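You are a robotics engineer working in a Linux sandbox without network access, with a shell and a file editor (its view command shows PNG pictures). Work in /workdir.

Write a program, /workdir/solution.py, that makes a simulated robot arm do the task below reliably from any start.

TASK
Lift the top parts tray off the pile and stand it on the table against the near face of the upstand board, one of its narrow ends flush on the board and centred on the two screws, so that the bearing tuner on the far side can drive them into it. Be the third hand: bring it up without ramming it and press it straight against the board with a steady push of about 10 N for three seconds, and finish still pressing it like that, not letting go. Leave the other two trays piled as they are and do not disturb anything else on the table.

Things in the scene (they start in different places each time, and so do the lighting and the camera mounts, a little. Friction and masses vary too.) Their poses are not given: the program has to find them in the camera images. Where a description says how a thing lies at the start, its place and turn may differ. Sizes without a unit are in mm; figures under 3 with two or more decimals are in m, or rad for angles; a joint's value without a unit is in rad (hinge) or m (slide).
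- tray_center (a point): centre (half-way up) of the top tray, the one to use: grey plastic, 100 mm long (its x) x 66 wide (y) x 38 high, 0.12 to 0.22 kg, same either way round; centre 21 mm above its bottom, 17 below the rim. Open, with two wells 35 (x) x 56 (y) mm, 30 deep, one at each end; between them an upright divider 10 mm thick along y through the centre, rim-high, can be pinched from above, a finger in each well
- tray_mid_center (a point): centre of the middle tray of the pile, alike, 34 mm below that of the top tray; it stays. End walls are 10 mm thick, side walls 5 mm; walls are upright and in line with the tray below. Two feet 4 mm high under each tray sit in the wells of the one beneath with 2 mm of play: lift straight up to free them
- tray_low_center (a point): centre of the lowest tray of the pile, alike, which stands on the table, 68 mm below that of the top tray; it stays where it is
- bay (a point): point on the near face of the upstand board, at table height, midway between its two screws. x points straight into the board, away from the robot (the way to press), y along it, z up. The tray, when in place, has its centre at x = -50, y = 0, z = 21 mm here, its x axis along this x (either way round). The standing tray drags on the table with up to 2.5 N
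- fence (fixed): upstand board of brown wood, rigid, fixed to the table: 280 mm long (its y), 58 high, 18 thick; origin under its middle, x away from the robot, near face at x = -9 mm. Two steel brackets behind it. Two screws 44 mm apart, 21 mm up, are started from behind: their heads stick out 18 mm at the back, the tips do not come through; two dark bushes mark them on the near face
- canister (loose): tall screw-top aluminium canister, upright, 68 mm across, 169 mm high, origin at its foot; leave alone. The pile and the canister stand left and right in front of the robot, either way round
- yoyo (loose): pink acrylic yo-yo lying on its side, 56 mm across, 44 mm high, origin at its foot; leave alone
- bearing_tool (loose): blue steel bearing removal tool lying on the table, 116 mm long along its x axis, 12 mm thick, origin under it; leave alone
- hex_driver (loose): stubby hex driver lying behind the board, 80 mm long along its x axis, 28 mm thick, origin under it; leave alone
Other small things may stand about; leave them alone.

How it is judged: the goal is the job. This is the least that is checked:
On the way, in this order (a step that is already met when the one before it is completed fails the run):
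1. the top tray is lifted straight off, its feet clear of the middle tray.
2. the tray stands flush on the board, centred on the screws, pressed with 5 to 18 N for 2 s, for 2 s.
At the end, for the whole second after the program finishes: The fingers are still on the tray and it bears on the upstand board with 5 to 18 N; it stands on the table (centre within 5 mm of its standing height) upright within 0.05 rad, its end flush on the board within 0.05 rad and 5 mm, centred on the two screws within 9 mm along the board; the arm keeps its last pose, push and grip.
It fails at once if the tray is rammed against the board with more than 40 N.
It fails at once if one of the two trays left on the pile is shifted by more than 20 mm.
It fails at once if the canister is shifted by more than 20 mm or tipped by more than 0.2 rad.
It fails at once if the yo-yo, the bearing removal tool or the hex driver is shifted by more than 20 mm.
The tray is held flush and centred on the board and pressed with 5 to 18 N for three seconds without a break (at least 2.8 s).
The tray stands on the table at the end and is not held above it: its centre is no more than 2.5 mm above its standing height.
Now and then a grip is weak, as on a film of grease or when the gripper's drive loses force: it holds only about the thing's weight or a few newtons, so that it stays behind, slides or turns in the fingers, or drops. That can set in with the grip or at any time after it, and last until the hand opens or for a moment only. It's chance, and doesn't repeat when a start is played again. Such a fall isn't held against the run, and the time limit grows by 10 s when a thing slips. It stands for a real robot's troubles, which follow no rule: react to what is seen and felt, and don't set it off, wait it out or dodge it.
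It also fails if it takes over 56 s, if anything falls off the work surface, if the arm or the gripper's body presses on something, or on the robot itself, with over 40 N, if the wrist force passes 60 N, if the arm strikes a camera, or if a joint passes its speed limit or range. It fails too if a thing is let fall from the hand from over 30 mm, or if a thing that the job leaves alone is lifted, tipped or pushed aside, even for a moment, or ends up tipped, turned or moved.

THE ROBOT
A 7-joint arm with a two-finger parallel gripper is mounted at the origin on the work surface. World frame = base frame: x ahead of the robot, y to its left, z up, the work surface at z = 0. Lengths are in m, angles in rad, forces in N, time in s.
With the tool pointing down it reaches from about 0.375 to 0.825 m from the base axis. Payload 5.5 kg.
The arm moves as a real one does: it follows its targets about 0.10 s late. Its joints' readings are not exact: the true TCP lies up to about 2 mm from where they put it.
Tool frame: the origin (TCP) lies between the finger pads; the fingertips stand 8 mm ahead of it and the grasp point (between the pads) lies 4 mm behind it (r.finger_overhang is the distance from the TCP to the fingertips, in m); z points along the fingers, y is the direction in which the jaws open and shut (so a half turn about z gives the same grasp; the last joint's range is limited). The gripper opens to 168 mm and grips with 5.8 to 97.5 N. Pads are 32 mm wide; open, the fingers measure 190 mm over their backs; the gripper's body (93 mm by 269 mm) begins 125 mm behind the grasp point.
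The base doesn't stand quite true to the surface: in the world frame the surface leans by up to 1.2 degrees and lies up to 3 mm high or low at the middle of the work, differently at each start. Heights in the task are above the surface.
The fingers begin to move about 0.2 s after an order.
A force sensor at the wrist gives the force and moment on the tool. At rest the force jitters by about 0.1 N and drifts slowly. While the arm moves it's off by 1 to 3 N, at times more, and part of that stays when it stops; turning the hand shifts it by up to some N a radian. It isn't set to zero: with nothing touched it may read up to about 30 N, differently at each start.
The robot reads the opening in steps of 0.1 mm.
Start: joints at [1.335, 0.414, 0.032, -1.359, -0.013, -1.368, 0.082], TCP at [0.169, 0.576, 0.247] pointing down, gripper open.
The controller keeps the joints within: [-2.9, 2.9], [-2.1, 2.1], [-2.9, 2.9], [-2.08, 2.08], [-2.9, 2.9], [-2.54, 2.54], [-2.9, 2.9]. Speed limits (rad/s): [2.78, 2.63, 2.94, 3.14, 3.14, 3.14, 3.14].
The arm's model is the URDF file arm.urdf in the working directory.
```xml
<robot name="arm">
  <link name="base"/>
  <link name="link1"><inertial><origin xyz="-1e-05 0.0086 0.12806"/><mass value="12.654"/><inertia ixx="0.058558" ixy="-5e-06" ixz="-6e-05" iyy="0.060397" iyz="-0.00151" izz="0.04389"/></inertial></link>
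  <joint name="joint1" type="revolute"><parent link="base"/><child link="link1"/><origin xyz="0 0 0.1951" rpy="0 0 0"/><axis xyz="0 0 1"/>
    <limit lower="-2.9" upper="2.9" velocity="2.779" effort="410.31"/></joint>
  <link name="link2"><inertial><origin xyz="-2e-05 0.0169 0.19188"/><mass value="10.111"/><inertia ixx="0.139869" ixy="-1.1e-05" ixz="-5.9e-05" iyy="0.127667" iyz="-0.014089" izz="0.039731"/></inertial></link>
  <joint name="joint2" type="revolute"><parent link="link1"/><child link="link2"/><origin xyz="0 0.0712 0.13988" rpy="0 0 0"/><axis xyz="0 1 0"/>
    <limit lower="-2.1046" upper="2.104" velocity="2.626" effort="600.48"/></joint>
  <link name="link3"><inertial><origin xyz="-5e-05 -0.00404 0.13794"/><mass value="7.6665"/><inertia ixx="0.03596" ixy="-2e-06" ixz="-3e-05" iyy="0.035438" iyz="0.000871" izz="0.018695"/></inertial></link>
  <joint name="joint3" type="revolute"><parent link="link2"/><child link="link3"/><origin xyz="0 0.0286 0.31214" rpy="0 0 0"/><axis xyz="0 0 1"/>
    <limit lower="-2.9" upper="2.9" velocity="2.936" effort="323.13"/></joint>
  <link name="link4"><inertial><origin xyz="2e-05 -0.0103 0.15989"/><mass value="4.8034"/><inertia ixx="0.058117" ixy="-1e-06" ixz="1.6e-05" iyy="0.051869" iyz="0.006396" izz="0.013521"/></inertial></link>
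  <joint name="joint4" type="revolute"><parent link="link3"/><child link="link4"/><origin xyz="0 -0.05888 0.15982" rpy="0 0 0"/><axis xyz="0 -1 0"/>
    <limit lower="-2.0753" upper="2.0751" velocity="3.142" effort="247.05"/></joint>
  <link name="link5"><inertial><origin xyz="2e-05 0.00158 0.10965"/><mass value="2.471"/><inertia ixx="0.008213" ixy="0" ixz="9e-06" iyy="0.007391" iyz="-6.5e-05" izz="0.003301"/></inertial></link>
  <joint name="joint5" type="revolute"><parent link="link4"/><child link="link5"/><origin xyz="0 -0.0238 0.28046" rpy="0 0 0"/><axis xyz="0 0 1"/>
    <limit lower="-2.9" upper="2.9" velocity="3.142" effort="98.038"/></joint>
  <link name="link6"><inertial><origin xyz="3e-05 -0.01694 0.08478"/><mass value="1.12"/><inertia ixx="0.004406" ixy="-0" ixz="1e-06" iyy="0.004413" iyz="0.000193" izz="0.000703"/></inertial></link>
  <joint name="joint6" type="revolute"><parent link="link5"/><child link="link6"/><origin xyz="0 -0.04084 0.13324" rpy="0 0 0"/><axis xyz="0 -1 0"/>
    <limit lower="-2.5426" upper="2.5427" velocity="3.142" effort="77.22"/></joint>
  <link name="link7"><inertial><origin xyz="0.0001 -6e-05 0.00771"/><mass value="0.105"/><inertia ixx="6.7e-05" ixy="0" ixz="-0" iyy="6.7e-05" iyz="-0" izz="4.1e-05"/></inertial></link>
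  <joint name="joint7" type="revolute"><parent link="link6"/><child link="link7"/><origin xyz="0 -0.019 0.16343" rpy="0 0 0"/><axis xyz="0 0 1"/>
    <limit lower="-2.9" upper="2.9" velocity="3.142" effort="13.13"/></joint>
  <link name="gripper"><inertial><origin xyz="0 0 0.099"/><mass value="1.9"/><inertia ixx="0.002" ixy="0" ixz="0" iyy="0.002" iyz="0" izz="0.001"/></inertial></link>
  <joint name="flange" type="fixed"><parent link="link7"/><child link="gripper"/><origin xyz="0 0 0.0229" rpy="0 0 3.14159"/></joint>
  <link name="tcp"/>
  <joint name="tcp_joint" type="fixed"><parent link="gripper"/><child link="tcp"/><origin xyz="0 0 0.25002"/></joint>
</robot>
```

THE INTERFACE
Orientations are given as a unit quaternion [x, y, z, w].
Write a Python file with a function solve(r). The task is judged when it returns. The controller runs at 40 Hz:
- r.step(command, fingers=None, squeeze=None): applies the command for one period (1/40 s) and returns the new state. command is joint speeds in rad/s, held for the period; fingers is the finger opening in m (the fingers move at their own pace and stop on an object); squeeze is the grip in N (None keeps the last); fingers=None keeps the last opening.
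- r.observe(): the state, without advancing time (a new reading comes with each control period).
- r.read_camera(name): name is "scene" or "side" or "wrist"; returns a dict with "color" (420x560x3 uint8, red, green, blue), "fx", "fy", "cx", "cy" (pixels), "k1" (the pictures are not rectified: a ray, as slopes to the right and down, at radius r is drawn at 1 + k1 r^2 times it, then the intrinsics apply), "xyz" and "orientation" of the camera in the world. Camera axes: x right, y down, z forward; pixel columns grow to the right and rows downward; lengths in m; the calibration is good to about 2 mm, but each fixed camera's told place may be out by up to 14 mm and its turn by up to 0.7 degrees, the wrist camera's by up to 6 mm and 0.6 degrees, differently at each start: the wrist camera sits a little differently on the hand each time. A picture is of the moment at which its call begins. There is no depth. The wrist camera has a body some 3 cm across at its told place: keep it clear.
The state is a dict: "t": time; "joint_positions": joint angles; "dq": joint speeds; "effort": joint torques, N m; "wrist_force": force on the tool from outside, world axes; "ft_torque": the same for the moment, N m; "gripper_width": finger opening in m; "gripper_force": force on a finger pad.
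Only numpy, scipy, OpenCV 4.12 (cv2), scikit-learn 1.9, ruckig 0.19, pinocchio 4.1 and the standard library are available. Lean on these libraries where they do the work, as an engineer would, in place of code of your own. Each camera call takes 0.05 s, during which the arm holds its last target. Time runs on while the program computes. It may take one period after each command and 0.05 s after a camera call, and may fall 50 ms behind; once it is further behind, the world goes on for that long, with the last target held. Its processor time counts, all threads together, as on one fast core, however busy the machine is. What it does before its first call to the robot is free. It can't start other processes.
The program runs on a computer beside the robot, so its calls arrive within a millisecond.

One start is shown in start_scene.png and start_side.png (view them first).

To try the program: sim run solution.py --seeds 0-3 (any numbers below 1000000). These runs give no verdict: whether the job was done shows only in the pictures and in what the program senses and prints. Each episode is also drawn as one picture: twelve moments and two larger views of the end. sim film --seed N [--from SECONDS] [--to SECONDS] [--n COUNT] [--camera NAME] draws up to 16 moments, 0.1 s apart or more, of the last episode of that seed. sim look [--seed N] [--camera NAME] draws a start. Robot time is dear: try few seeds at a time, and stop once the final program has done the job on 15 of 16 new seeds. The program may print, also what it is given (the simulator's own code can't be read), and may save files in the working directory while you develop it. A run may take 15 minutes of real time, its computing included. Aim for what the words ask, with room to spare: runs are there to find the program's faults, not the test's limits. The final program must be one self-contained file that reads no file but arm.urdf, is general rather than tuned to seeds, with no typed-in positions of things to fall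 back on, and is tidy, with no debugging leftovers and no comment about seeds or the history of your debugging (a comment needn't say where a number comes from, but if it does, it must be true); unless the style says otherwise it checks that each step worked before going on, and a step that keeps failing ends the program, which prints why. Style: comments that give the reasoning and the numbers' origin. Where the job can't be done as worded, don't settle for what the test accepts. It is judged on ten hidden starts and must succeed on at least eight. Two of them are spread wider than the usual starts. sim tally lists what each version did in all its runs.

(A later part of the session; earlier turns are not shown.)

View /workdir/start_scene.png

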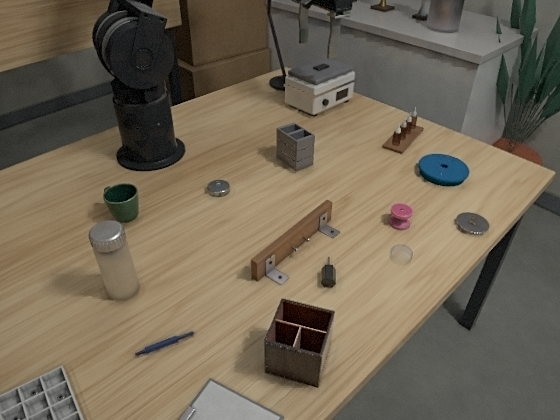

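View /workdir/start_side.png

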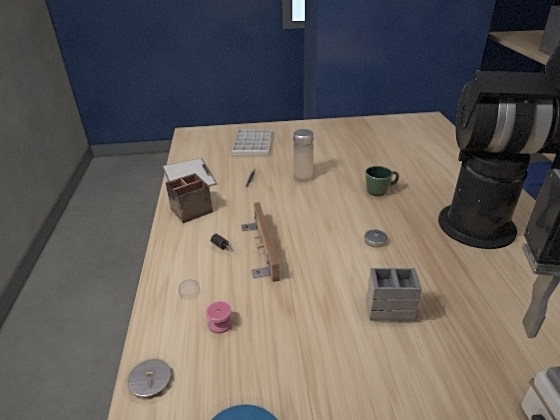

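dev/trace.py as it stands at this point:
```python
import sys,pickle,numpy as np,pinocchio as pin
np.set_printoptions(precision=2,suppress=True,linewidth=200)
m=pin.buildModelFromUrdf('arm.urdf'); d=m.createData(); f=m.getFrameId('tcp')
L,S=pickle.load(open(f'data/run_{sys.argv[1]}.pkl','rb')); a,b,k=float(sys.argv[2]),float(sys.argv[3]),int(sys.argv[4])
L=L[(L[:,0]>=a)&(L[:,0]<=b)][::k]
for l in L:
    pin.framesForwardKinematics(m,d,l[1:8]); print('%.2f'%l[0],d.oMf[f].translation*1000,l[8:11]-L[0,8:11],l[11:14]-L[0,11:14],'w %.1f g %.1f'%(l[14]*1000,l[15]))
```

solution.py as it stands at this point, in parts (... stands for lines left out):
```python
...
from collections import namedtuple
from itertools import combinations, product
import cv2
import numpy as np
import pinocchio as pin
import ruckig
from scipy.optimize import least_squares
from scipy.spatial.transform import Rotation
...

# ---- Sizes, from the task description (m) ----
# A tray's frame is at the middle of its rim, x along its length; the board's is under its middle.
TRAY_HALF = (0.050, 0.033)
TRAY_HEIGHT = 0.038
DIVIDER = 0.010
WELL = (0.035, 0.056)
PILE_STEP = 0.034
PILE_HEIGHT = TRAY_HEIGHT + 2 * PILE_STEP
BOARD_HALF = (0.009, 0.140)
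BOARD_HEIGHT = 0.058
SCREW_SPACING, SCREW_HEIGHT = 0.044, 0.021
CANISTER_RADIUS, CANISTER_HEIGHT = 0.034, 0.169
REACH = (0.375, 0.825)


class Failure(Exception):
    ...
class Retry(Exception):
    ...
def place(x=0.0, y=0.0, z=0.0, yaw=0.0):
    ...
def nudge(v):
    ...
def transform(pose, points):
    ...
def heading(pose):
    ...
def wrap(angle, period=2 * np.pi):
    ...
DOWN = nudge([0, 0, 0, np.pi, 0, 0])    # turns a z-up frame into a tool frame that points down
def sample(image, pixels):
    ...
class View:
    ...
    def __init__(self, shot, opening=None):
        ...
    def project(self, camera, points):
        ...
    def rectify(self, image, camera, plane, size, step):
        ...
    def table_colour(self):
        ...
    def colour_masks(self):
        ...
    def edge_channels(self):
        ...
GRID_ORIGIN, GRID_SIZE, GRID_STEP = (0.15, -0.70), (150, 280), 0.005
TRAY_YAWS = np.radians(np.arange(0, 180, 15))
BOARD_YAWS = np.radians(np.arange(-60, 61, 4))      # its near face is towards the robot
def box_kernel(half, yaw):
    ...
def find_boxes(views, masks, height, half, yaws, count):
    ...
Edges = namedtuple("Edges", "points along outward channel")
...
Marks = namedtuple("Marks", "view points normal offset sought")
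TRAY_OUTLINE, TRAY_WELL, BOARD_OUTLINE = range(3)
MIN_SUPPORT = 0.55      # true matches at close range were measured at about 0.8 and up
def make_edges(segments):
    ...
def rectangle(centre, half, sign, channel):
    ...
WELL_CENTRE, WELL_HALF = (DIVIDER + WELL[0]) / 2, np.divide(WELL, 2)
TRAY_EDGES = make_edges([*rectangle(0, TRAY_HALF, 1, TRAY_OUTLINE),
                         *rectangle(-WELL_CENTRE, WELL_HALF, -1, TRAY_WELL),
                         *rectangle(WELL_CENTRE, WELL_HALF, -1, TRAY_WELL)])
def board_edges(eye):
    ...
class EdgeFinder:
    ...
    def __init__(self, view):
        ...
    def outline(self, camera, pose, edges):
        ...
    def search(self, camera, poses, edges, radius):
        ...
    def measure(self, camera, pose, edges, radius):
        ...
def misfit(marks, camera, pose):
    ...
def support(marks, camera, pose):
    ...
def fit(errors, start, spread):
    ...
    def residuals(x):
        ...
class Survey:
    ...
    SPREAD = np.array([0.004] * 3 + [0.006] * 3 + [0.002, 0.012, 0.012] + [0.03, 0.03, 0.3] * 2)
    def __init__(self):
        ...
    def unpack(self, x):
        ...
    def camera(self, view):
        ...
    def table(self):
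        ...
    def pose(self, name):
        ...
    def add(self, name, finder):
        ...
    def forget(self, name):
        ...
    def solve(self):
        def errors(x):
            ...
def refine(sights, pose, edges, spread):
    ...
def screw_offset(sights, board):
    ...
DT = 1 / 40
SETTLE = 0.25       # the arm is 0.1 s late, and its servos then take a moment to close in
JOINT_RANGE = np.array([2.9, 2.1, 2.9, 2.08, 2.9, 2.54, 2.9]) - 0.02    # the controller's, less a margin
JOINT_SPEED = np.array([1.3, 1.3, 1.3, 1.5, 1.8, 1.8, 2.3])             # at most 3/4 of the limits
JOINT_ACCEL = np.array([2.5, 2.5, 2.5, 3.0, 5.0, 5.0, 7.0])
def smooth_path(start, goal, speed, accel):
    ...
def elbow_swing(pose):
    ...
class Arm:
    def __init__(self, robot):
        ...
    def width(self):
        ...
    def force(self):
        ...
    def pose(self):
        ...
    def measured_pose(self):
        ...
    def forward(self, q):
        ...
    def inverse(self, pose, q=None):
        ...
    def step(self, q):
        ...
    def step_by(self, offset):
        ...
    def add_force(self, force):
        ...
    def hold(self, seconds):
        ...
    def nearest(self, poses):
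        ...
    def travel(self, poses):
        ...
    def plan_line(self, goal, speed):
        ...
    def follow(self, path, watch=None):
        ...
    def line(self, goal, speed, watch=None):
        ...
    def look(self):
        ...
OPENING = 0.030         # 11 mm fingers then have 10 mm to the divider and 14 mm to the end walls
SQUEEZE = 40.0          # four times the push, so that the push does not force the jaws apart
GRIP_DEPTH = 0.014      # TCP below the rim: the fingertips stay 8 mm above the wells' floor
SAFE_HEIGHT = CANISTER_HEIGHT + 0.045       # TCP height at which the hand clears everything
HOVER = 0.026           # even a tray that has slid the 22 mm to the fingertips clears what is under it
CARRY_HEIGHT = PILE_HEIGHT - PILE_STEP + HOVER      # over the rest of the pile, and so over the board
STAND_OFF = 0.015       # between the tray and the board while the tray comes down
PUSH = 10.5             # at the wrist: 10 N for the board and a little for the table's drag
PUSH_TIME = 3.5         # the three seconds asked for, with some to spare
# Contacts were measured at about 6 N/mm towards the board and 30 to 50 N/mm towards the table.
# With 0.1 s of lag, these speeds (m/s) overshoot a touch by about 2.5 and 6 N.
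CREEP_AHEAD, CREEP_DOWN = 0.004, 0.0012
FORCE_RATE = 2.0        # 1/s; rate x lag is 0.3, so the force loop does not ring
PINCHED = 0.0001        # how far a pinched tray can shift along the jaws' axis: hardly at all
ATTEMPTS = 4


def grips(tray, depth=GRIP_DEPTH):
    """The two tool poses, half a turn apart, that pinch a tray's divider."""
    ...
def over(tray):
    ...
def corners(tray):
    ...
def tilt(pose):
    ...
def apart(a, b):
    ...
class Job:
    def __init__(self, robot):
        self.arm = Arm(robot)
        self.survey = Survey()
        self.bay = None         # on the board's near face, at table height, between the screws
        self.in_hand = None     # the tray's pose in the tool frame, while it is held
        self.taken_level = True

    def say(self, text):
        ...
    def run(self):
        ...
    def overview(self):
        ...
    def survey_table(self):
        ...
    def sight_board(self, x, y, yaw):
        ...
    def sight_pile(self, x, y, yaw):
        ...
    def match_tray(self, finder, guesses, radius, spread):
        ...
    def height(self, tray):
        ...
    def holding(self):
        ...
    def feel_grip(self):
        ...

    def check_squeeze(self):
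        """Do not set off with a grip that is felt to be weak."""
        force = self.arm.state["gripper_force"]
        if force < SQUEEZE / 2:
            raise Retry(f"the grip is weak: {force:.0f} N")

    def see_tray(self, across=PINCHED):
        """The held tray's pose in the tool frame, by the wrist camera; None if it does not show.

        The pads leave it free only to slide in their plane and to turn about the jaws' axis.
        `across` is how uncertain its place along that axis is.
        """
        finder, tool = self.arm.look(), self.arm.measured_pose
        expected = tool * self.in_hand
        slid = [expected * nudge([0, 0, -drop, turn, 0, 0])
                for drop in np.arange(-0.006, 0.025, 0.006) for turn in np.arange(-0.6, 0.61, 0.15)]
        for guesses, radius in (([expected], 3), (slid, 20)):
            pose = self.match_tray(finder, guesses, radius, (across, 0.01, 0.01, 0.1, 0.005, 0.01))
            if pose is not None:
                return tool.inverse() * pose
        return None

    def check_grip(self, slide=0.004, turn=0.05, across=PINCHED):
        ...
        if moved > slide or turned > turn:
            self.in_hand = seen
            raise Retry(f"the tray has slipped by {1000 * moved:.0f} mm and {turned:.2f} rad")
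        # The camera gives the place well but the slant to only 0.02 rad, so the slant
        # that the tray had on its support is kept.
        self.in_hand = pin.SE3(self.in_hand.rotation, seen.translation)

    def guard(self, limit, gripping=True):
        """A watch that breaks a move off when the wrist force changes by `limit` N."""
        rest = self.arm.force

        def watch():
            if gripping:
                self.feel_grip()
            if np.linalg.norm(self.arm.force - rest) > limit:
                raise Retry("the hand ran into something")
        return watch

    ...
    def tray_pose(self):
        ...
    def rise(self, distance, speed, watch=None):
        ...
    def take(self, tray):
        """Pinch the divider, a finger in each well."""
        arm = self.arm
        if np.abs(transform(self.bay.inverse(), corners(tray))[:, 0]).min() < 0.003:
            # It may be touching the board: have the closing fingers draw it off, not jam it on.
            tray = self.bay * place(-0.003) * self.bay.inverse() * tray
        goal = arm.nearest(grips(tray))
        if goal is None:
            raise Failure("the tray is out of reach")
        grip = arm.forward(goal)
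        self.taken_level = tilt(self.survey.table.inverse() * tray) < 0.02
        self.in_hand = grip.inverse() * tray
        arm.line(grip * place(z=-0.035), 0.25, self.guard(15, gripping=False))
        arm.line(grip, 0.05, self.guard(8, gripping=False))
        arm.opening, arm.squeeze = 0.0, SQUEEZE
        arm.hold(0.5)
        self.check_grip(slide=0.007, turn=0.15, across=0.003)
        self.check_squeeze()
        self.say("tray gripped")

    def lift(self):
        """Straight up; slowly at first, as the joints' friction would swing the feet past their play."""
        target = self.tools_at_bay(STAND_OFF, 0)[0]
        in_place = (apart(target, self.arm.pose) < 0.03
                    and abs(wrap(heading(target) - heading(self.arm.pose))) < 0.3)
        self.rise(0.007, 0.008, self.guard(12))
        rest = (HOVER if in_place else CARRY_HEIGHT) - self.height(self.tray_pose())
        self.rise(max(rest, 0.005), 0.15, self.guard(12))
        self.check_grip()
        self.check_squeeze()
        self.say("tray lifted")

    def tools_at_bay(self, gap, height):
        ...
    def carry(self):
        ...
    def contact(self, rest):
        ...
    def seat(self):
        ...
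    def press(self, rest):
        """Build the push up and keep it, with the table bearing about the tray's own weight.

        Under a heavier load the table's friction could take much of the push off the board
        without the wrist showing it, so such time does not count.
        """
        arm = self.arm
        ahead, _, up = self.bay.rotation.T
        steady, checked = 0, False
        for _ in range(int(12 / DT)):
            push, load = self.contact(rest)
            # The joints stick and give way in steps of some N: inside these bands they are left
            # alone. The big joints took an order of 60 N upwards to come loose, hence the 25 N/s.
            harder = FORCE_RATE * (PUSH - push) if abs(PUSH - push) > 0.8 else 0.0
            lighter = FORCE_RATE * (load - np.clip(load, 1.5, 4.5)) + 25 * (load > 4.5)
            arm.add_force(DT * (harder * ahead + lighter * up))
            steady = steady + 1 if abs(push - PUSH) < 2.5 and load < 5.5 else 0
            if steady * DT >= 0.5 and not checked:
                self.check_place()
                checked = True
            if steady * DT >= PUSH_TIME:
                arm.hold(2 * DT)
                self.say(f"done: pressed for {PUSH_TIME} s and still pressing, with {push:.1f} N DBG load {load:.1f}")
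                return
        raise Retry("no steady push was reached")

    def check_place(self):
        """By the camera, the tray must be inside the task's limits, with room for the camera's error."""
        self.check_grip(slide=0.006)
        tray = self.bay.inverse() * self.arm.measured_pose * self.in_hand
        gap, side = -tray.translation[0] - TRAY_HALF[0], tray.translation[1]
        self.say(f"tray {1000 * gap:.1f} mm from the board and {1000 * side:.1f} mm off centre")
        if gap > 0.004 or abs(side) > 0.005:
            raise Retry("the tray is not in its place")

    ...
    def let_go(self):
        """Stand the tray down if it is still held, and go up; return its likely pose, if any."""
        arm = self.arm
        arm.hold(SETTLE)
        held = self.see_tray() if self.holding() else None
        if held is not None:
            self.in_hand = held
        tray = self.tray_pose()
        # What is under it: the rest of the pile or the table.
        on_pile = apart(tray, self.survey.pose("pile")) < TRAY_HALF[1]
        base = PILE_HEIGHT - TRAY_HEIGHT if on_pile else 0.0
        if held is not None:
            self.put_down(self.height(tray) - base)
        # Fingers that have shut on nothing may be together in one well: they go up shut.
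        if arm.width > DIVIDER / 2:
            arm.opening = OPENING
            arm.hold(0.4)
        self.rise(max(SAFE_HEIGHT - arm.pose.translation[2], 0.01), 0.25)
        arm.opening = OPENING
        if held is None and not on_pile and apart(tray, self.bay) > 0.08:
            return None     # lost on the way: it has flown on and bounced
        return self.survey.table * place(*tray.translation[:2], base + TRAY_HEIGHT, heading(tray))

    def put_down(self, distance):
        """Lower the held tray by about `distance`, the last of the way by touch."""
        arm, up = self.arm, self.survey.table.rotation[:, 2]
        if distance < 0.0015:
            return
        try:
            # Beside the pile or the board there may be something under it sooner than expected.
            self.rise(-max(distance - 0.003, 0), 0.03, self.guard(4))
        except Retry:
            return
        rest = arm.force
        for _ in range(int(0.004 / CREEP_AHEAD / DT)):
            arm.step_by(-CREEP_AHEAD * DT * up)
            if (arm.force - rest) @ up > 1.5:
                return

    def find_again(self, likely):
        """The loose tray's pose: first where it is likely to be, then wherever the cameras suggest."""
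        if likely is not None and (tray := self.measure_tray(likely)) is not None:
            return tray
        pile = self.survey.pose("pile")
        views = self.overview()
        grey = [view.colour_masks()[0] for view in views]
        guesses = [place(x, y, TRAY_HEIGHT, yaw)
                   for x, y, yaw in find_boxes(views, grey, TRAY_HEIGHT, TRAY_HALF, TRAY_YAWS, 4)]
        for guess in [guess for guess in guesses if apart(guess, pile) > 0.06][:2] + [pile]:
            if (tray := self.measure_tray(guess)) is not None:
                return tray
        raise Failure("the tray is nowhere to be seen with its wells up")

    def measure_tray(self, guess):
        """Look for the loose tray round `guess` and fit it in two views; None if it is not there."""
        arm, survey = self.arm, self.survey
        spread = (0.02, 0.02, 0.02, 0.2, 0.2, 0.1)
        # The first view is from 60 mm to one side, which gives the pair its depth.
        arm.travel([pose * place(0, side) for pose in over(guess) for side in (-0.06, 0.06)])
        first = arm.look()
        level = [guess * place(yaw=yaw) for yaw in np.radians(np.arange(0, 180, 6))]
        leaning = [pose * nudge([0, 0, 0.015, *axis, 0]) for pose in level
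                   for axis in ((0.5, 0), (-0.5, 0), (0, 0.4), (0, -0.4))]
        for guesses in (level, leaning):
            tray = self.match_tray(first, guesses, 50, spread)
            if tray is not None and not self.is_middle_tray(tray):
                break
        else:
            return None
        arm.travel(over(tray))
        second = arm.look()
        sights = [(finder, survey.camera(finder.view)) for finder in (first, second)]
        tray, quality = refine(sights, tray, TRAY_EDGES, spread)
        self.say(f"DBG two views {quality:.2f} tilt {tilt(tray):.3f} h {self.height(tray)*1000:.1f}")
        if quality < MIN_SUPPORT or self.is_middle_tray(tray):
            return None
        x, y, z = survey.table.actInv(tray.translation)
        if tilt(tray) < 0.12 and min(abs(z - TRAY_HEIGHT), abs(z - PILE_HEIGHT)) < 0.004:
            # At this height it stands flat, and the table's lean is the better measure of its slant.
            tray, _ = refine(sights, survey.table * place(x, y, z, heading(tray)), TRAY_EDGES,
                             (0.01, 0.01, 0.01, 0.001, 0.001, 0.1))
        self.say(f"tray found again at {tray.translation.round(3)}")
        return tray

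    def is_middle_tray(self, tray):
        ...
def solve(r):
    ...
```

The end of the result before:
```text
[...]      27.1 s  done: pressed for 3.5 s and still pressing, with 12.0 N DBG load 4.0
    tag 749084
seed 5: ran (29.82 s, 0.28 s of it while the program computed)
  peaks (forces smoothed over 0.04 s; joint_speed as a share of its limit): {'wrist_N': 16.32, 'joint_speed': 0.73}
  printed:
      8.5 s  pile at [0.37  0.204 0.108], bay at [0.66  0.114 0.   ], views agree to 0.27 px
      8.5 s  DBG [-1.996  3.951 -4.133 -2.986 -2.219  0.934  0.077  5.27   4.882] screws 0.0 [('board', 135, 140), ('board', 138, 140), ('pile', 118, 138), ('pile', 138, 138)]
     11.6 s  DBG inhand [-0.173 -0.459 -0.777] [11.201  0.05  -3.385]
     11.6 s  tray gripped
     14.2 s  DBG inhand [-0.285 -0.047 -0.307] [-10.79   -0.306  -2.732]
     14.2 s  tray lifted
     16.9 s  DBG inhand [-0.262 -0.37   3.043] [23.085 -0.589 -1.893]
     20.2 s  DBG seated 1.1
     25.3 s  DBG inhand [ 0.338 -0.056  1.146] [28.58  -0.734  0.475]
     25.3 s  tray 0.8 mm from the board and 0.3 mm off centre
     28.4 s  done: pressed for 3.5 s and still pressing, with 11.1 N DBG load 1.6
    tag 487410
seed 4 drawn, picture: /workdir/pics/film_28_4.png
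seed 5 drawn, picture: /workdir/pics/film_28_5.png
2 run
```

```bash
cd /workdir; sim film --seed 11 --from 14.2 --to 15.56 --n 6 --camera wrist; python3 dev/trace.py 295775 34.6 35.8 1;  python3 dev/trace.py 295775 35.8 41 6; python3 dev/trace.py 487410 19.6 26 5
```

```text
picture: /workdir/pics/part_0_11.png
34.61 [544.92  -6.49  27.32] [0. 0. 0.] [0. 0. 0.] w 9.8 g 40.0
34.63 [544.92  -6.47  27.3 ] [ 0.24  0.34 -0.01] [ 0.   -0.03 -0.  ] w 9.8 g 40.0
34.66 [544.91  -6.47  27.27] [0.06 0.28 0.03] [-0.01 -0.05 -0.01] w 9.8 g 40.0
34.68 [544.89  -6.48  27.24] [ 0.31  0.26 -0.03] [-0.02 -0.08 -0.01] w 9.8 g 40.0
34.71 [544.93  -6.46  27.24] [ 0.66  0.05 -0.04] [-0.01 -0.09 -0.01] w 9.8 g 40.0
34.73 [544.93  -6.48  27.21] [0.7  0.   0.05] [-0.02 -0.11 -0.01] w 9.8 g 40.0
34.76 [544.9   -6.47  27.16] [ 0.82  0.08 -0.16] [-0.02 -0.14 -0.01] w 9.8 g 40.0
34.78 [544.91  -6.47  27.15] [ 0.8   0.22 -0.1 ] [-0.02 -0.16 -0.02] w 9.8 g 40.0
34.81 [544.92  -6.48  27.13] [ 1.01 -0.05 -0.03] [-0.03 -0.18 -0.01] w 9.8 g 40.0
34.83 [544.9   -6.49  27.08] [ 1.29 -0.   -0.03] [-0.03 -0.21 -0.02] w 9.8 g 40.0
34.86 [544.93  -6.48  27.08] [ 0.84  0.12 -0.16] [-0.04 -0.23 -0.02] w 9.8 g 40.0
34.88 [544.91  -6.48  27.04] [ 1.17 -0.04 -0.44] [-0.04 -0.26 -0.02] w 9.8 g 40.0
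34.91 [544.92  -6.46  27.01] [1.28 0.22 0.11] [-0.05 -0.29 -0.02] w 9.8 g 40.0
34.93 [544.9   -6.47  26.98] [ 1.06 -0.01  0.07] [-0.05 -0.31 -0.02] w 9.8 g 40.0
34.96 [544.89  -6.46  26.96] [ 1.53 -0.15  0.1 ] [-0.05 -0.32 -0.02] w 9.8 g 40.0
34.98 [544.9   -6.48  26.94] [ 1.33 -0.02  0.26] [-0.05 -0.35 -0.02] w 9.8 g 40.0
35.01 [544.93  -6.46  26.93] [ 1.45  0.09 -0.2 ] [-0.07 -0.38 -0.02] w 9.8 g 40.0
35.03 [544.91  -6.47  26.89] [ 1.83  0.05 -0.06] [-0.06 -0.41 -0.03] w 9.8 g 40.0
35.06 [544.94  -6.47  26.87] [1.6  0.13 0.03] [-0.07 -0.44 -0.03] w 9.8 g 40.0
35.08 [544.92  -6.47  26.83] [ 1.8  -0.3  -0.39] [-0.08 -0.46 -0.03] w 9.8 g 40.0
35.11 [544.91  -6.48  26.81] [ 1.85 -0.34 -0.33] [-0.08 -0.48 -0.03] w 9.8 g 40.0
35.13 [544.9   -6.49  26.78] [ 1.9  -0.18 -0.39] [-0.08 -0.5  -0.03] w 9.9 g 40.0
35.16 [544.89  -6.48  26.75] [ 2.05 -0.19 -0.37] [-0.08 -0.53 -0.04] w 9.9 g 40.0
35.18 [544.9   -6.46  26.73] [ 2.27  0.03 -0.39] [-0.09 -0.55 -0.03] w 9.9 g 40.0
35.21 [544.91  -6.47  26.7 ] [ 2.28 -0.16 -0.58] [-0.09 -0.57 -0.03] w 9.9 g 40.0
35.23 [544.9   -6.47  26.68] [ 2.36 -0.41 -0.46] [-0.09 -0.59 -0.04] w 9.9 g 40.0
35.26 [544.89  -6.48  26.65] [ 2.88 -0.64 -0.43] [-0.1  -0.62 -0.03] w 9.9 g 40.0
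35.28 [544.91  -6.44  26.63] [ 2.41 -0.57 -0.5 ] [-0.1  -0.65 -0.03] w 9.9 g 40.0
35.31 [544.9   -6.48  26.61] [ 2.46 -0.49  0.18] [-0.12 -0.64 -0.04] w 9.9 g 40.0
35.33 [544.9   -6.48  26.55] [ 2.65 -0.58  2.45] [-0.14 -0.61 -0.03] w 9.9 g 40.0
35.36 [544.92  -6.47  26.54] [ 2.23 -0.55  7.23] [-0.09 -0.52 -0.02] w 9.9 g 40.0
35.38 [544.93  -6.46  26.52] [ 1.53  0.46 14.38] [ 0.02 -0.36 -0.01] w 9.9 g 40.0
35.41 [544.93  -6.48  26.51] [ 1.27  0.79 17.39] [ 0.08 -0.26 -0.01] w 9.8 g 40.0
35.43 [544.94  -6.45  26.51] [ 1.23  0.48 17.61] [ 0.07 -0.24 -0.01] w 9.8 g 40.0
35.46 [544.95  -6.46  26.52] [ 1.23  0.82 17.37] [ 0.09 -0.24 -0.02] w 9.8 g 40.0
35.48 [544.93  -6.46  26.51] [ 1.22  0.75 17.14] [ 0.08 -0.24 -0.01] w 9.8 g 40.0
35.51 [544.94  -6.46  26.51] [ 1.28  0.39 17.46] [ 0.07 -0.24 -0.01] w 9.8 g 40.0
35.53 [544.91  -6.46  26.5 ] [ 1.27  0.59 17.34] [ 0.08 -0.24 -0.01] w 9.8 g 40.0
35.56 [544.91  -6.48  26.51] [ 1.33  0.76 17.5 ] [ 0.08 -0.23 -0.01] w 9.8 g 40.0
35.58 [544.92  -6.47  26.51] [ 1.13  0.78 17.64] [ 0.08 -0.21 -0.01] w 9.8 g 40.0
35.61 [544.96  -6.46  26.51] [-0.52  0.77 18.75] [ 0.09  0.2  -0.02] w 9.8 g 40.0
35.63 [544.94  -6.46  26.51] [-0.49  0.39 18.61] [ 0.1   0.21 -0.02] w 9.8 g 40.0
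35.66 [544.94  -6.5   26.52] [-0.47  0.69 18.87] [ 0.1   0.21 -0.02] w 9.8 g 40.0
35.68 [544.93  -6.43  26.51] [-0.54  0.47 18.94] [ 0.1   0.21 -0.02] w 9.8 g 40.0
35.71 [544.96  -6.46  26.52] [-0.5   0.54 18.88] [ 0.1   0.22 -0.02] w 9.8 g 40.0
35.73 [544.94  -6.45  26.52] [-0.18  0.63 18.9 ] [ 0.1   0.21 -0.02] w 9.8 g 40.0
35.76 [544.93  -6.49  26.51] [-0.39  0.56 18.86] [ 0.1   0.21 -0.03] w 9.8 g 40.0
35.78 [544.93  -6.48  26.5 ] [-0.58  0.72 19.12] [ 0.1   0.21 -0.02] w 9.8 g 40.0
35.81 [544.95  -6.47  26.52] [0. 0. 0.] [0. 0. 0.] w 9.8 g 40.0
35.96 [544.94  -6.46  26.5 ] [-1.9   1.84  1.35] [ 0.41  0.5  -0.01] w 9.8 g 40.0
36.11 [544.94  -6.47  26.5 ] [-2.    1.3   1.43] [ 0.4   0.51 -0.01] w 9.8 g 40.0
36.26 [544.94  -6.49  26.51] [-2.46  3.34  1.55] [ 0.85  0.6  -0.01] w 9.8 g 40.0
36.41 [544.95  -6.48  26.51] [-2.44  3.2   1.23] [ 0.84  0.6  -0.02] w 9.8 g 40.0
36.56 [544.94  -6.49  26.51] [-2.74  4.61  1.2 ] [ 1.26  0.69 -0.01] w 9.8 g 40.0
36.71 [544.98  -6.48  26.54] [-4.43  4.03 -2.13] [ 1.12  1.13 -0.01] w 9.8 g 40.0
36.86 [544.96  -6.53  26.52] [-5.    5.39 -3.3 ] [1.47 1.33 0.01] w 9.8 g 40.0
37.01 [544.98  -6.51  26.54] [-6.09  5.06 -5.11] [1.45 1.62 0.01] w 9.8 g 40.0
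37.16 [544.96  -6.52  26.54] [ -4.59   3.95 -14.5 ] [1.17 1.37 0.01] w 9.8 g 40.0
37.31 [544.95  -6.52  26.53] [ -4.72   4.09 -14.7 ] [1.16 1.37 0.01] w 9.8 g 40.0
37.46 [544.97  -6.51  26.55] [ -4.79   4.1  -14.64] [1.17 1.36 0.01] w 9.8 g 40.0
37.61 [544.97  -6.52  26.54] [ -6.36   3.69 -16.96] [1.11 1.73 0.01] w 9.8 g 40.0
37.76 [544.96  -6.52  26.54] [ -5.96   3.8  -16.99] [1.11 1.73 0.01] w 9.8 g 40.0
37.91 [544.98  -6.51  26.54] [ -5.87   4.02 -17.09] [1.11 1.73 0.01] w 9.8 g 40.0
38.06 [544.97  -6.52  26.54] [ -6.42   3.94 -17.13] [1.1  1.73 0.01] w 9.8 g 40.0
38.21 [544.96  -6.49  26.53] [ -6.33   3.76 -17.1 ] [1.11 1.72 0.01] w 9.8 g 40.0
38.36 [544.97  -6.51  26.55] [ -6.2    3.77 -16.74] [1.11 1.73 0.01] w 9.8 g 40.0
38.51 [544.98  -6.51  26.56] [ -6.22   3.79 -17.11] [1.11 1.73 0.01] w 9.8 g 40.0
38.66 [544.97  -6.51  26.55] [ -5.91   3.84 -17.13] [1.11 1.73 0.01] w 9.8 g 40.0
38.81 [544.97  -6.53  26.55] [ -6.04   3.77 -17.09] [1.11 1.73 0.01] w 9.8 g 40.0
38.96 [544.96  -6.49  26.53] [ -6.21   3.7  -16.83] [1.11 1.72 0.01] w 9.8 g 40.0
39.11 [544.97  -6.52  26.55] [ -6.23   3.82 -16.92] [1.11 1.73 0.01] w 9.8 g 40.0
39.26 [545.    -6.5   26.55] [ -6.04   3.65 -17.01] [1.11 1.73 0.02] w 9.8 g 40.0
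39.41 [544.98  -6.52  26.55] [ -6.31   3.73 -16.94] [1.11 1.73 0.01] w 9.8 g 40.0
39.56 [544.97  -6.51  26.56] [ -6.2    3.83 -17.  ] [1.11 1.73 0.01] w 9.8 g 40.0
39.71 [544.97  -6.53  26.55] [ -6.03   3.84 -16.74] [1.11 1.73 0.01] w 9.8 g 40.0
39.86 [544.96  -6.49  26.54] [ -4.33   3.82 -18.74] [1.07 1.25 0.02] w 9.8 g 40.0
40.01 [544.97  -6.5   26.54] [ -4.37   3.61 -18.66] [1.07 1.25 0.02] w 9.8 g 40.0
40.16 [544.98  -6.52  26.56] [ -4.35   3.41 -18.63] [1.07 1.25 0.02] w 9.8 g 40.0
40.31 [544.95  -6.52  26.55] [ -4.34   3.61 -18.61] [1.07 1.25 0.02] w 9.8 g 40.0
40.51 [544.95  -6.51  26.55] [ -2.84   2.59 -19.92] [0.8  0.81 0.02] w 9.8 g 40.0
40.66 [544.94  -6.55  26.55] [ -2.97   2.41 -19.83] [0.8  0.81 0.02] w 9.8 g 40.0
40.81 [544.95  -6.56  26.55] [ -2.81   2.25 -19.95] [0.8  0.81 0.03] w 9.8 g 40.0
40.96 [544.94  -6.52  26.53] [ -2.52   2.59 -19.76] [0.79 0.81 0.02] w 9.8 g 40.0
19.60 [609.89 120.73  25.59] [0. 0. 0.] [0. 0. 0.] w 9.9 g 40.0
19.73 [609.81 120.72  25.4 ] [-0.11  0.08  0.18] [-0.    0.    0.01] w 9.9 g 40.0
19.85 [610.35 120.86  25.33] [-0.07  0.09 -0.  ] [0.01 0.01 0.  ] w 9.9 g 40.0
19.98 [610.51 120.93  25.21] [-0.69 -0.09  0.06] [0.01 0.14 0.02] w 9.9 g 40.0
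20.10 [610.57 120.92  25.1 ] [-1.68  0.06  0.47] [0.02 0.38 0.05] w 9.9 g 40.0
20.23 [610.57 120.89  24.88] [-0.84 -0.48  4.65] [-0.01  0.31  0.06] w 9.9 g 40.0
20.35 [610.6  120.91  24.84] [-2.4  -1.19  7.25] [-0.13  0.73  0.09] w 9.9 g 40.0
20.48 [610.61 120.89  24.83] [-3.77 -1.43  7.77] [-0.22  1.12  0.11] w 9.9 g 40.0
20.60 [610.61 120.89  24.82] [-4.9  -1.64  7.91] [-0.26  1.45  0.13] w 9.9 g 40.0
20.73 [610.63 120.91  24.82] [-6.09 -2.04  8.21] [-0.3   1.73  0.15] w 9.9 g 40.0
20.85 [610.63 120.91  24.83] [-6.68 -2.06  8.5 ] [-0.34  1.97  0.17] w 9.9 g 40.0
20.98 [610.66 120.92  24.82] [-7.61 -2.03  8.62] [-0.35  2.16  0.19] w 9.9 g 40.0
21.10 [610.64 120.91  24.81] [-8.2  -2.2   8.97] [-0.37  2.34  0.19] w 9.9 g 40.0
21.23 [610.65 120.92  24.82] [-8.4  -2.39  9.13] [-0.4   2.47  0.2 ] w 9.9 g 40.0
21.35 [610.64 120.9   24.8 ] [-9.17 -2.21  9.06] [-0.41  2.6   0.21] w 9.9 g 40.0
21.48 [610.66 120.91  24.81] [-9.29 -2.62  9.51] [-0.43  2.7   0.2 ] w 9.9 g 40.0
21.60 [610.67 120.92  24.8 ] [-9.67 -2.46  9.68] [-0.43  2.74  0.22] w 9.9 g 40.0
21.73 [610.66 120.91  24.81] [-9.59 -2.47  9.39] [-0.43  2.74  0.21] w 9.9 g 40.0
21.85 [610.66 120.92  24.8 ] [-9.48 -2.22  9.51] [-0.42  2.74  0.21] w 9.9 g 40.0
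21.98 [610.66 120.9   24.81] [-10.01  -1.02   9.  ] [-0.05  2.85  0.21] w 9.9 g 40.0
22.10 [610.7  120.91  24.82] [-11.13  -1.42   9.67] [-0.13  3.24  0.23] w 9.9 g 40.0
22.23 [610.68 120.92  24.81] [-11.32  -1.49   9.64] [-0.14  3.24  0.23] w 9.9 g 40.0
22.35 [610.68 120.91  24.81] [-13.14  -0.44   7.36] [0.09 3.8  0.23] w 9.9 g 40.0
22.48 [610.67 120.9   24.81] [-13.32  -0.62   7.49] [0.08 3.79 0.23] w 9.9 g 40.0
22.60 [610.7  120.93  24.83] [-13.21  -0.48   7.79] [0.09 3.79 0.24] w 9.9 g 40.0
22.73 [610.69 120.88  24.83] [-14.77  -0.78   5.66] [-0.03  4.19  0.28] w 9.9 g 40.0
22.85 [610.69 120.89  24.83] [-14.84  -0.72   5.52] [-0.03  4.19  0.28] w 9.9 g 40.0
22.98 [610.73 120.92  24.84] [-14.75  -0.89   5.32] [-0.03  4.2   0.28] w 9.9 g 40.0
23.10 [610.7  120.9   24.83] [-14.71  -0.75   5.29] [-0.04  4.18  0.28] w 9.9 g 40.0
23.23 [610.73 120.93  24.84] [-16.34  -0.95   3.76] [-0.15  4.6   0.32] w 9.9 g 40.0
23.35 [610.72 120.91  24.83] [-16.47  -1.21   3.72] [-0.14  4.59  0.31] w 9.9 g 40.0
23.48 [610.71 120.89  24.84] [-16.5   -1.06   3.93] [-0.14  4.6   0.31] w 9.9 g 40.0
23.60 [610.73 120.94  24.86] [-16.21  -1.04   3.9 ] [-0.14  4.6   0.32] w 9.9 g 40.0
23.73 [610.73 120.91  24.85] [-16.34  -1.26   3.82] [-0.14  4.6   0.32] w 9.9 g 40.0
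23.85 [610.74 120.92  24.87] [-16.17  -1.25   3.62] [-0.15  4.6   0.31] w 9.9 g 40.0
23.98 [610.74 120.9   24.85] [-16.25  -0.93   3.79] [-0.14  4.59  0.32] w 9.9 g 40.0
24.10 [610.75 120.91  24.85] [-16.4   -1.11   3.72] [-0.14  4.6   0.31] w 9.9 g 40.0
24.23 [610.73 120.92  24.85] [-16.39  -1.19   3.74] [-0.14  4.6   0.31] w 9.9 g 40.0
24.35 [610.72 120.92  24.83] [-16.47  -1.14   3.87] [-0.14  4.6   0.31] w 9.9 g 40.0
24.48 [610.71 120.92  24.84] [-14.64  -0.84   2.66] [-0.06  4.14  0.3 ] w 9.9 g 40.0
24.60 [610.72 120.91  24.86] [-14.79  -0.65   2.87] [-0.04  4.15  0.3 ] w 9.9 g 40.0
24.73 [610.71 120.93  24.84] [-14.68  -1.06   2.8 ] [-0.04  4.15  0.31] w 9.9 g 40.0
24.85 [610.72 120.91  24.86] [-12.72  -0.35   2.01] [0.06 3.7  0.3 ] w 9.9 g 40.0
24.98 [610.7  120.9   24.83] [-13.02  -0.45   2.01] [0.06 3.7  0.3 ] w 9.9 g 40.0
25.10 [610.71 120.91  24.86] [-13.2   -0.3    2.09] [0.07 3.7  0.3 ] w 9.9 g 40.0
25.23 [610.69 120.92  24.84] [-12.9   -0.17   1.97] [0.06 3.71 0.3 ] w 9.9 g 40.0
25.40 [610.73 120.92  24.87] [-11.58   0.1    1.42] [0.17 3.28 0.29] w 9.9 g 40.0
25.52 [610.72 120.92  24.87] [-11.41   0.31   1.16] [0.17 3.28 0.29] w 9.9 g 40.0
25.65 [610.69 120.93  24.85] [-11.54   0.4    1.14] [0.18 3.28 0.29] w 9.9 g 40.0
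25.77 [610.71 120.94  24.86] [-11.36   0.17   1.7 ] [0.18 3.28 0.29] w 9.9 g 40.0
25.90 [610.69 120.9   24.85] [-11.55   0.19   1.36] [0.17 3.29 0.29] w 9.9 g 40.0
```

```bash
cd /workdir; python3 - <<'E'
s=open('solution.py').read()
def rep(a,b):
    global s
    assert s.count(a)==1,(s.count(a),a); s=s.replace(a,b)
def between(a,b,new):
    global s
    i=s.index(a); j=s.index(b,i); s=s[:i]+new+s[j:]
rep("PILE_STEP = 0.034\n","PILE_STEP = 0.034\nFEET = TRAY_HEIGHT - PILE_STEP\n")
between("# Contacts were measured","FORCE_RATE",'''# Speeds (m/s) for feeling for a contact. The arm is soft towards the board, about 6 N/mm,
# but so stiff towards the table that even this speed was measured to overshoot by up to 17 N.
CREEP_AHEAD, CREEP_DOWN = 0.004, 0.0012
''')
between("    def see_tray(","    def guard(",'''    def see_tray(self, expected, across=PINCHED):
        """The held tray's pose in the tool frame, by the wrist camera; None if it does not show.

        The pads leave it free only to slide in their plane and to turn about the jaws' axis.
        `across` is how uncertain its place along that axis is.
        """
        finder, tool = self.arm.look(), self.arm.measured_pose
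        expected = tool * expected
        slid = [expected * nudge([0, 0, -drop, turn, 0, 0])
                for drop in np.arange(-0.006, 0.025, 0.006) for turn in np.arange(-0.6, 0.61, 0.15)]
        for guesses, radius in (([expected], 3), (slid, 20)):
            pose = self.match_tray(finder, guesses, radius, (across, 0.01, 0.01, 0.1, 0.005, 0.01))
            if pose is not None:
                return tool.inverse() * pose
        return None

    def check_grip(self, drop_limit=0.004):
        """Compare the tray with how it looked when gripped; give the attempt up if it has slipped.

        The camera's scatter was measured at up to 1 mm sideways, 3 mm in height and 0.03 rad.
        """
        self.feel_grip()
        seen = self.see_tray(self.first_seen)
        if seen is None:
            raise Retry("the tray does not show between the fingers")
        change = self.first_seen.inverse() * seen
        _, side, rise = change.translation
        turn = np.linalg.norm(pin.log3(change.rotation))
        self.say(f"DBG inhand {change.translation*1000} {pin.log3(change.rotation)*1000}")
        # A hanging tray cannot slide upwards, and believing so would run it into the table.
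        self.in_hand = self.gripped * place(0, side, min(rise, 0))
        if abs(side) > 0.003 or -rise > drop_limit or turn > 0.05:
            raise Retry(f"the tray has slipped by {1000 * np.hypot(side, rise):.0f} mm and {turn:.2f} rad")

''')
between("        self.in_hand = grip.inverse() * tray\n","        self.check_squeeze()\n        self.say(\"tray gripped\")",'''        self.in_hand = self.first_seen = grip.inverse() * tray
        arm.line(grip * place(z=-0.035), 0.25, self.guard(15, gripping=False))
        arm.line(grip, 0.05, self.guard(8, gripping=False))
        arm.opening, arm.squeeze = 0.0, SQUEEZE
        arm.hold(0.5)
        self.feel_grip()
        seen = self.see_tray(self.in_hand, across=0.003)
        if seen is None or np.linalg.norm(seen.translation - self.in_hand.translation) > 0.007:
            raise Retry("the tray is not where it should be between the fingers")
        # The closing fingers centre the tray; its height and slant are still its support's.
        x, y, _ = self.in_hand.actInv(seen.translation)
        self.say(f"DBG gripped {self.in_hand.actInv(seen.translation)*1000}")
        self.in_hand = self.gripped = self.in_hand * place(x, y)
        self.first_seen = seen
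''')
rep('''        self.in_hand = None     # the tray's pose in the tool frame, while it is held
''','''        # The tray's pose in the tool frame: now, when gripped, and as the camera saw it then.
        self.in_hand = self.gripped = self.first_seen = None
''')
rep("self.check_grip(slide=0.006)","self.check_grip(drop_limit=np.inf)      # it stands on the table, so it cannot drop")
rep("self.see_tray() if","self.see_tray(self.first_seen) if")
rep("self.put_down(self.height(tray) - base)","self.put_down(self.height(tray) - base, FEET if on_pile else 0.0)")
between("    def put_down(","    def find_again(",'''    def put_down(self, distance, early):
        """Lower the held tray, `distance` above its seat, until it touches or is 2 mm short.

        It may touch `early` m sooner, if its feet land on the rim of the tray below.
        The camera's height may be 3 mm out, so the quick part ends 5 mm before that.
        """
        arm, up = self.arm, self.survey.table.rotation[:, 2]
        quick = max(distance - early - 0.005, 0)
        if quick > 0:
            try:
                self.rise(-quick, 0.03, self.guard(5))
            except Retry:       # it has fallen out, or met something: no further
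                return
        rest, step = arm.force, 2.5 * CREEP_DOWN * DT
        for _ in range(int((distance - quick - 0.002) / step)):
            arm.step_by(-step * up)
            if (arm.force - rest) @ up > 1.5:
                return

''')
between("        x, y, z = survey.table.actInv(tray","        self.say(f\"tray found",'''        x, y, z = survey.table.actInv(tray.translation)
        for rim, doubt in ((TRAY_HEIGHT, 0.0002), (PILE_HEIGHT, 0.002)):
            if tilt(tray) < 0.12 and abs(z - rim) < 0.004:
                # At this height it stands flat, so the table's plane is the better measure.
                tray, _ = refine(sights, survey.table * place(x, y, rim, heading(tray)), TRAY_EDGES,
                                 (0.01, 0.01, doubt, 0.001, 0.001, 0.1))
''')
rep("        steady, checked = 0, False\n","        goal, steady, checked = PUSH / 2, 0, False\n")
rep('''            # The joints stick and give way''','''            if load < 4.5:      # shedding load adds up to 6 N to the push, so the full push comes after
                goal = PUSH
            # The joints stick and give way''')
rep("FORCE_RATE * (PUSH - push) if abs(PUSH - push) > 0.8","FORCE_RATE * (goal - push) if abs(goal - push) > 0.8")
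rep("            if load < 4.5:      # shedding load adds up to 6 N to the push, so the full push comes after\n","            # Shedding load adds up to 6 N to the push, so the full push waits for that.\n            if load < 4.5 and push > 3:\n")
open('solution.py','w').write(s)
E
(cat solution.py dev/rec.py dev/slip.py; echo "WHEN=[(3.4,.4)]") > dev/run.py; sim run dev/run.py --seeds 11 | grep -v "DBG match"; (cat solution.py dev/rec.py dev/slip.py; echo "WHEN=[(3.0,.4),(3.1,.4),(3.2,.4)]") > dev/run.py; sim run dev/run.py --seeds 14-17 
```

```text
seed 11: ran (40.71 s, 0.26 s of it while the program computed)
  peaks (forces smoothed over 0.04 s; joint_speed as a share of its limit): {'wrist_N': 10.25, 'joint_speed': 0.73}
  printed:
      8.8 s  pile at [0.349 0.431 0.099], bay at [ 0.517 -0.071 -0.001], views agree to 0.22 px
      8.8 s  DBG [ -3.925  -2.874  -5.552   2.209  -4.597   0.285  -2.082 -13.163   1.189] screws 0.0 [('board', 137, 140), ('board', 137, 140), ('pile', 134, 138), ('pile', 138, 138)]
    EMULATE (3.4, 0.4) at 15.2
     11.9 s  DBG gripped [ 1.377  0.085 -0.817]
     11.9 s  tray gripped
     14.0 s  the grip is lost: the fingers are 6.3 mm apart
     17.2 s  DBG two views 0.99 tilt 0.015 h 67.2
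     17.2 s  tray found again at [0.35  0.431 0.098]
     20.3 s  DBG gripped [ 1.394 -0.238 -0.584]
     20.3 s  tray gripped
     22.8 s  DBG inhand [ 0.007 -0.045 -0.006] [-6.226  0.158 -0.595]
     22.8 s  tray lifted
     26.4 s  DBG inhand [-0.28   0.005 -0.355] [-1.022 -0.589 -0.633]
     33.5 s  DBG seated -2.4
     36.2 s  DBG inhand [-0.273 -0.004  0.102] [ 3.552 -0.777  0.006]
     36.2 s  tray -1.2 mm from the board and 0.5 mm off centre
     39.3 s  done: pressed for 3.5 s and still pressing, with 9.6 N DBG load -0.3
    tag 665996
seed 11 drawn, picture: /workdir/pics/film_29_11.png
1 run
seed 14: ran (26.36 s, 0.71 s of it while the program computed)
  peaks (forces smoothed over 0.04 s; joint_speed as a share of its limit): {'wrist_N': 4.68, 'joint_speed': 0.73}
  printed:
      9.0 s  pile at [0.376 0.382 0.102], bay at [ 0.602 -0.094 -0.001], views agree to 0.17 px
      9.0 s  DBG [-3.393 -0.02  -0.68  -2.301 -0.18   0.087 -1.007 -4.906 -6.23 ] screws 0.0 [('board', 81, 140), ('pile', 136, 138), ('pile', 136, 138)]
    EMULATE (3.1, 0.4) at 15.1
     12.1 s  DBG match 1 q 0.91
     12.1 s  DBG gripped [ 1.388  0.451 -2.271]
     12.1 s  tray gripped
     14.6 s  DBG match 1 q 0.91
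     14.6 s  DBG inhand [ 0.004 -0.025 -0.124] [-0.801  0.046  0.568]
     14.6 s  tray lifted
     15.5 s  the grip is lost: the fingers are 6.7 mm apart
     20.0 s  DBG match 30 q 0.17
     20.0 s  DBG match 120 q 0.20
     21.7 s  DBG match 30 q 0.51
     21.7 s  DBG match 120 q 0.27
     24.0 s  DBG match 30 q 0.62
     24.8 s  DBG two views 0.82 tilt 0.024 h 33.9
     24.9 s  stopped: the tray is nowhere to be seen with its wells up
    tag 718266
seed 15: ran (27.02 s, 0.94 s of it while the program computed)
  peaks (forces smoothed over 0.04 s; joint_speed as a share of its limit): {'wrist_N': 4.81, 'joint_speed': 0.73}
  printed:
      9.2 s  pile at [0.448 0.249 0.109], bay at [0.566 0.075 0.   ], views agree to 0.22 px
      9.2 s  DBG [ 4.399  1.108 -0.882  6.554  2.464 -0.107 -0.521 15.249 -4.847] screws 0.0 [('board', 127, 127), ('board', 101, 140), ('pile', 126, 138), ('pile', 138, 138)]
    EMULATE (3.1, 0.4) at 15.3
     12.3 s  DBG match 1 q 0.83
     12.3 s  DBG gripped [-0.181  0.068 -0.737]
     12.3 s  tray gripped
     14.8 s  DBG match 1 q 0.85
     14.8 s  DBG inhand [ 0.007 -0.022  0.038] [-5.624  0.017  0.854]
     14.8 s  tray lifted
     15.7 s  the grip is lost: the fingers are 6.7 mm apart
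     17.9 s  DBG match 30 q 0.28
     17.9 s  DBG match 120 q 0.26
     21.2 s  DBG match 30 q 0.19
     21.2 s  DBG match 120 q 0.21
     22.6 s  DBG match 30 q 0.41
     22.6 s  DBG match 120 q 0.51
     24.6 s  DBG match 30 q 0.58
     25.5 s  DBG two views 0.72 tilt 0.063 h 30.2
     25.6 s  stopped: the tray is nowhere to be seen with its wells up
    tag 264300
seed 16: stopped at 31.63 s: the force at the wrist passed 60 N (31.63 s, 0.72 s of it while the program computed)
  peaks (forces smoothed over 0.04 s; joint_speed as a share of its limit): {'wrist_N': 60.77, 'joint_speed': 0.73}
  printed:
      8.6 s  pile at [ 0.51  -0.164  0.11 ], bay at [ 0.627 -0.116  0.004], views agree to 0.21 px
      8.6 s  DBG [ -0.915  -2.33   -0.681   3.737  -1.254  -0.828   1.836 -14.653   0.646] screws -0.0005000000000000004 [('board', 140, 140), ('board', 140, 140), ('pile', 130, 138), ('pile', 137, 138)]
    EMULATE (3.1, 0.4) at 14.7
     11.7 s  DBG match 1 q 0.93
     11.7 s  DBG gripped [ 1.021  0.861 -0.901]
     11.7 s  tray gripped
     14.2 s  DBG match 1 q 0.93
     14.2 s  DBG inhand [-0.001 -0.051 -0.244] [-10.335   0.3    -0.211]
     14.2 s  tray lifted
     15.1 s  the grip is lost: the fingers are 6.7 mm apart
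     19.5 s  DBG match 30 q 0.50
     19.5 s  DBG match 120 q 0.53
     20.9 s  DBG match 30 q 0.19
     20.9 s  DBG match 120 q 0.22
     22.8 s  DBG match 30 q 0.87
     23.7 s  DBG two views 0.86 tilt 0.026 h 72.5
     23.7 s  tray found again at [ 0.519 -0.16   0.116]
     26.8 s  DBG match 1 q 0.93
     26.8 s  DBG gripped [-1.01  -0.864 -2.155]
     26.8 s  tray gripped
     29.3 s  DBG match 1 q 0.93
     29.3 s  DBG inhand [-0.022  0.009 -0.2  ] [ 7.765 -0.23   0.096]
     29.3 s  tray lifted
     31.5 s  the hand ran into something
seed 17: stopped at 56.00 s: out of time (56.0 s, 0.71 s of it while the program computed)
  peaks (forces smoothed over 0.04 s; joint_speed as a share of its limit): {'wrist_N': 11.17, 'joint_speed': 0.73}
  printed:
      8.6 s  pile at [0.374 0.32  0.111], bay at [ 0.597 -0.086 -0.001], views agree to 0.23 px
      8.6 s  DBG [-0.806  2.274  2.061 -1.476 -2.74  -0.746  0.655 17.32  -3.721] screws 0.0 [('board', 139, 140), ('board', 133, 140), ('pile', 129, 138), ('pile', 138, 138)]
    EMULATE (3.0, 0.4) at 14.5
     11.7 s  DBG match 1 q 0.76
     11.7 s  DBG gripped [ 0.999 -0.64  -0.795]
     11.7 s  tray gripped
     14.2 s  DBG match 1 q 0.76
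     14.2 s  DBG inhand [-0.     0.014 -0.003] [ 3.499  0.133 -2.07 ]
     14.2 s  tray lifted
     15.0 s  the grip is lost: the fingers are 6.7 mm apart
     19.5 s  DBG match 30 q 0.47
     19.5 s  DBG match 120 q 0.46
     20.9 s  DBG match 30 q 0.17
     20.9 s  DBG match 120 q 0.21
     22.8 s  DBG match 30 q 0.85
     23.7 s  DBG two views 0.76 tilt 0.082 h 68.9
     23.7 s  tray found again at [0.375 0.296 0.116]
     26.8 s  DBG match 1 q 0.63
     26.8 s  DBG gripped [-0.969 -0.304 -1.756]
     26.8 s  tray gripped
     29.3 s  DBG match 1 q 0.63
     29.3 s  DBG inhand [-0.003 -0.044 -0.037] [-3.143  0.055 -1.678]
     29.3 s  tray lifted
     32.6 s  DBG match 1 q 0.84
     32.6 s  DBG inhand [ 0.01  -0.178  0.651] [-10.413  -0.287  -0.755]
     32.6 s  the tray was taken at a slant: standing it down to take it squarely
     32.9 s  DBG match 1 q 0.84
     38.1 s  DBG match 30 q 0.94
     39.0 s  DBG two views 0.93 tilt 0.024 h 0.0
     39.0 s  tray found again at [ 0.533 -0.082  0.037]
     42.4 s  DBG match 1 q 0.89
     42.4 s  DBG gripped [-0.914  0.264  0.752]
     42.4 s  tray gripped
     44.8 s  DBG match 1 q 0.86
     44.8 s  DBG inhand [-0.012  0.013 -0.077] [-4.244 -0.081 -1.234]
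     44.8 s  tray lifted
     46.2 s  DBG match 1 q 0.85
     46.2 s  DBG inhand [-0.013  0.08   0.15 ] [-2.459 -0.178 -1.293]
     50.5 s  DBG seated -0.1
     53.6 s  DBG match 1 q 0.83
     53.6 s  DBG inhand [-0.014  0.062 -0.124] [ 9.27  -0.009  0.198]
     53.6 s  tray 1.3 mm from the board and 0.2 mm off centre
seed 14 drawn, picture: /workdir/pics/film_33_14.png
seed 15 drawn, picture: /workdir/pics/film_33_15.png
seed 16 drawn, picture: /workdir/pics/film_33_16.png
seed 17 drawn, picture: /workdir/pics/film_33_17.png
4 run
```

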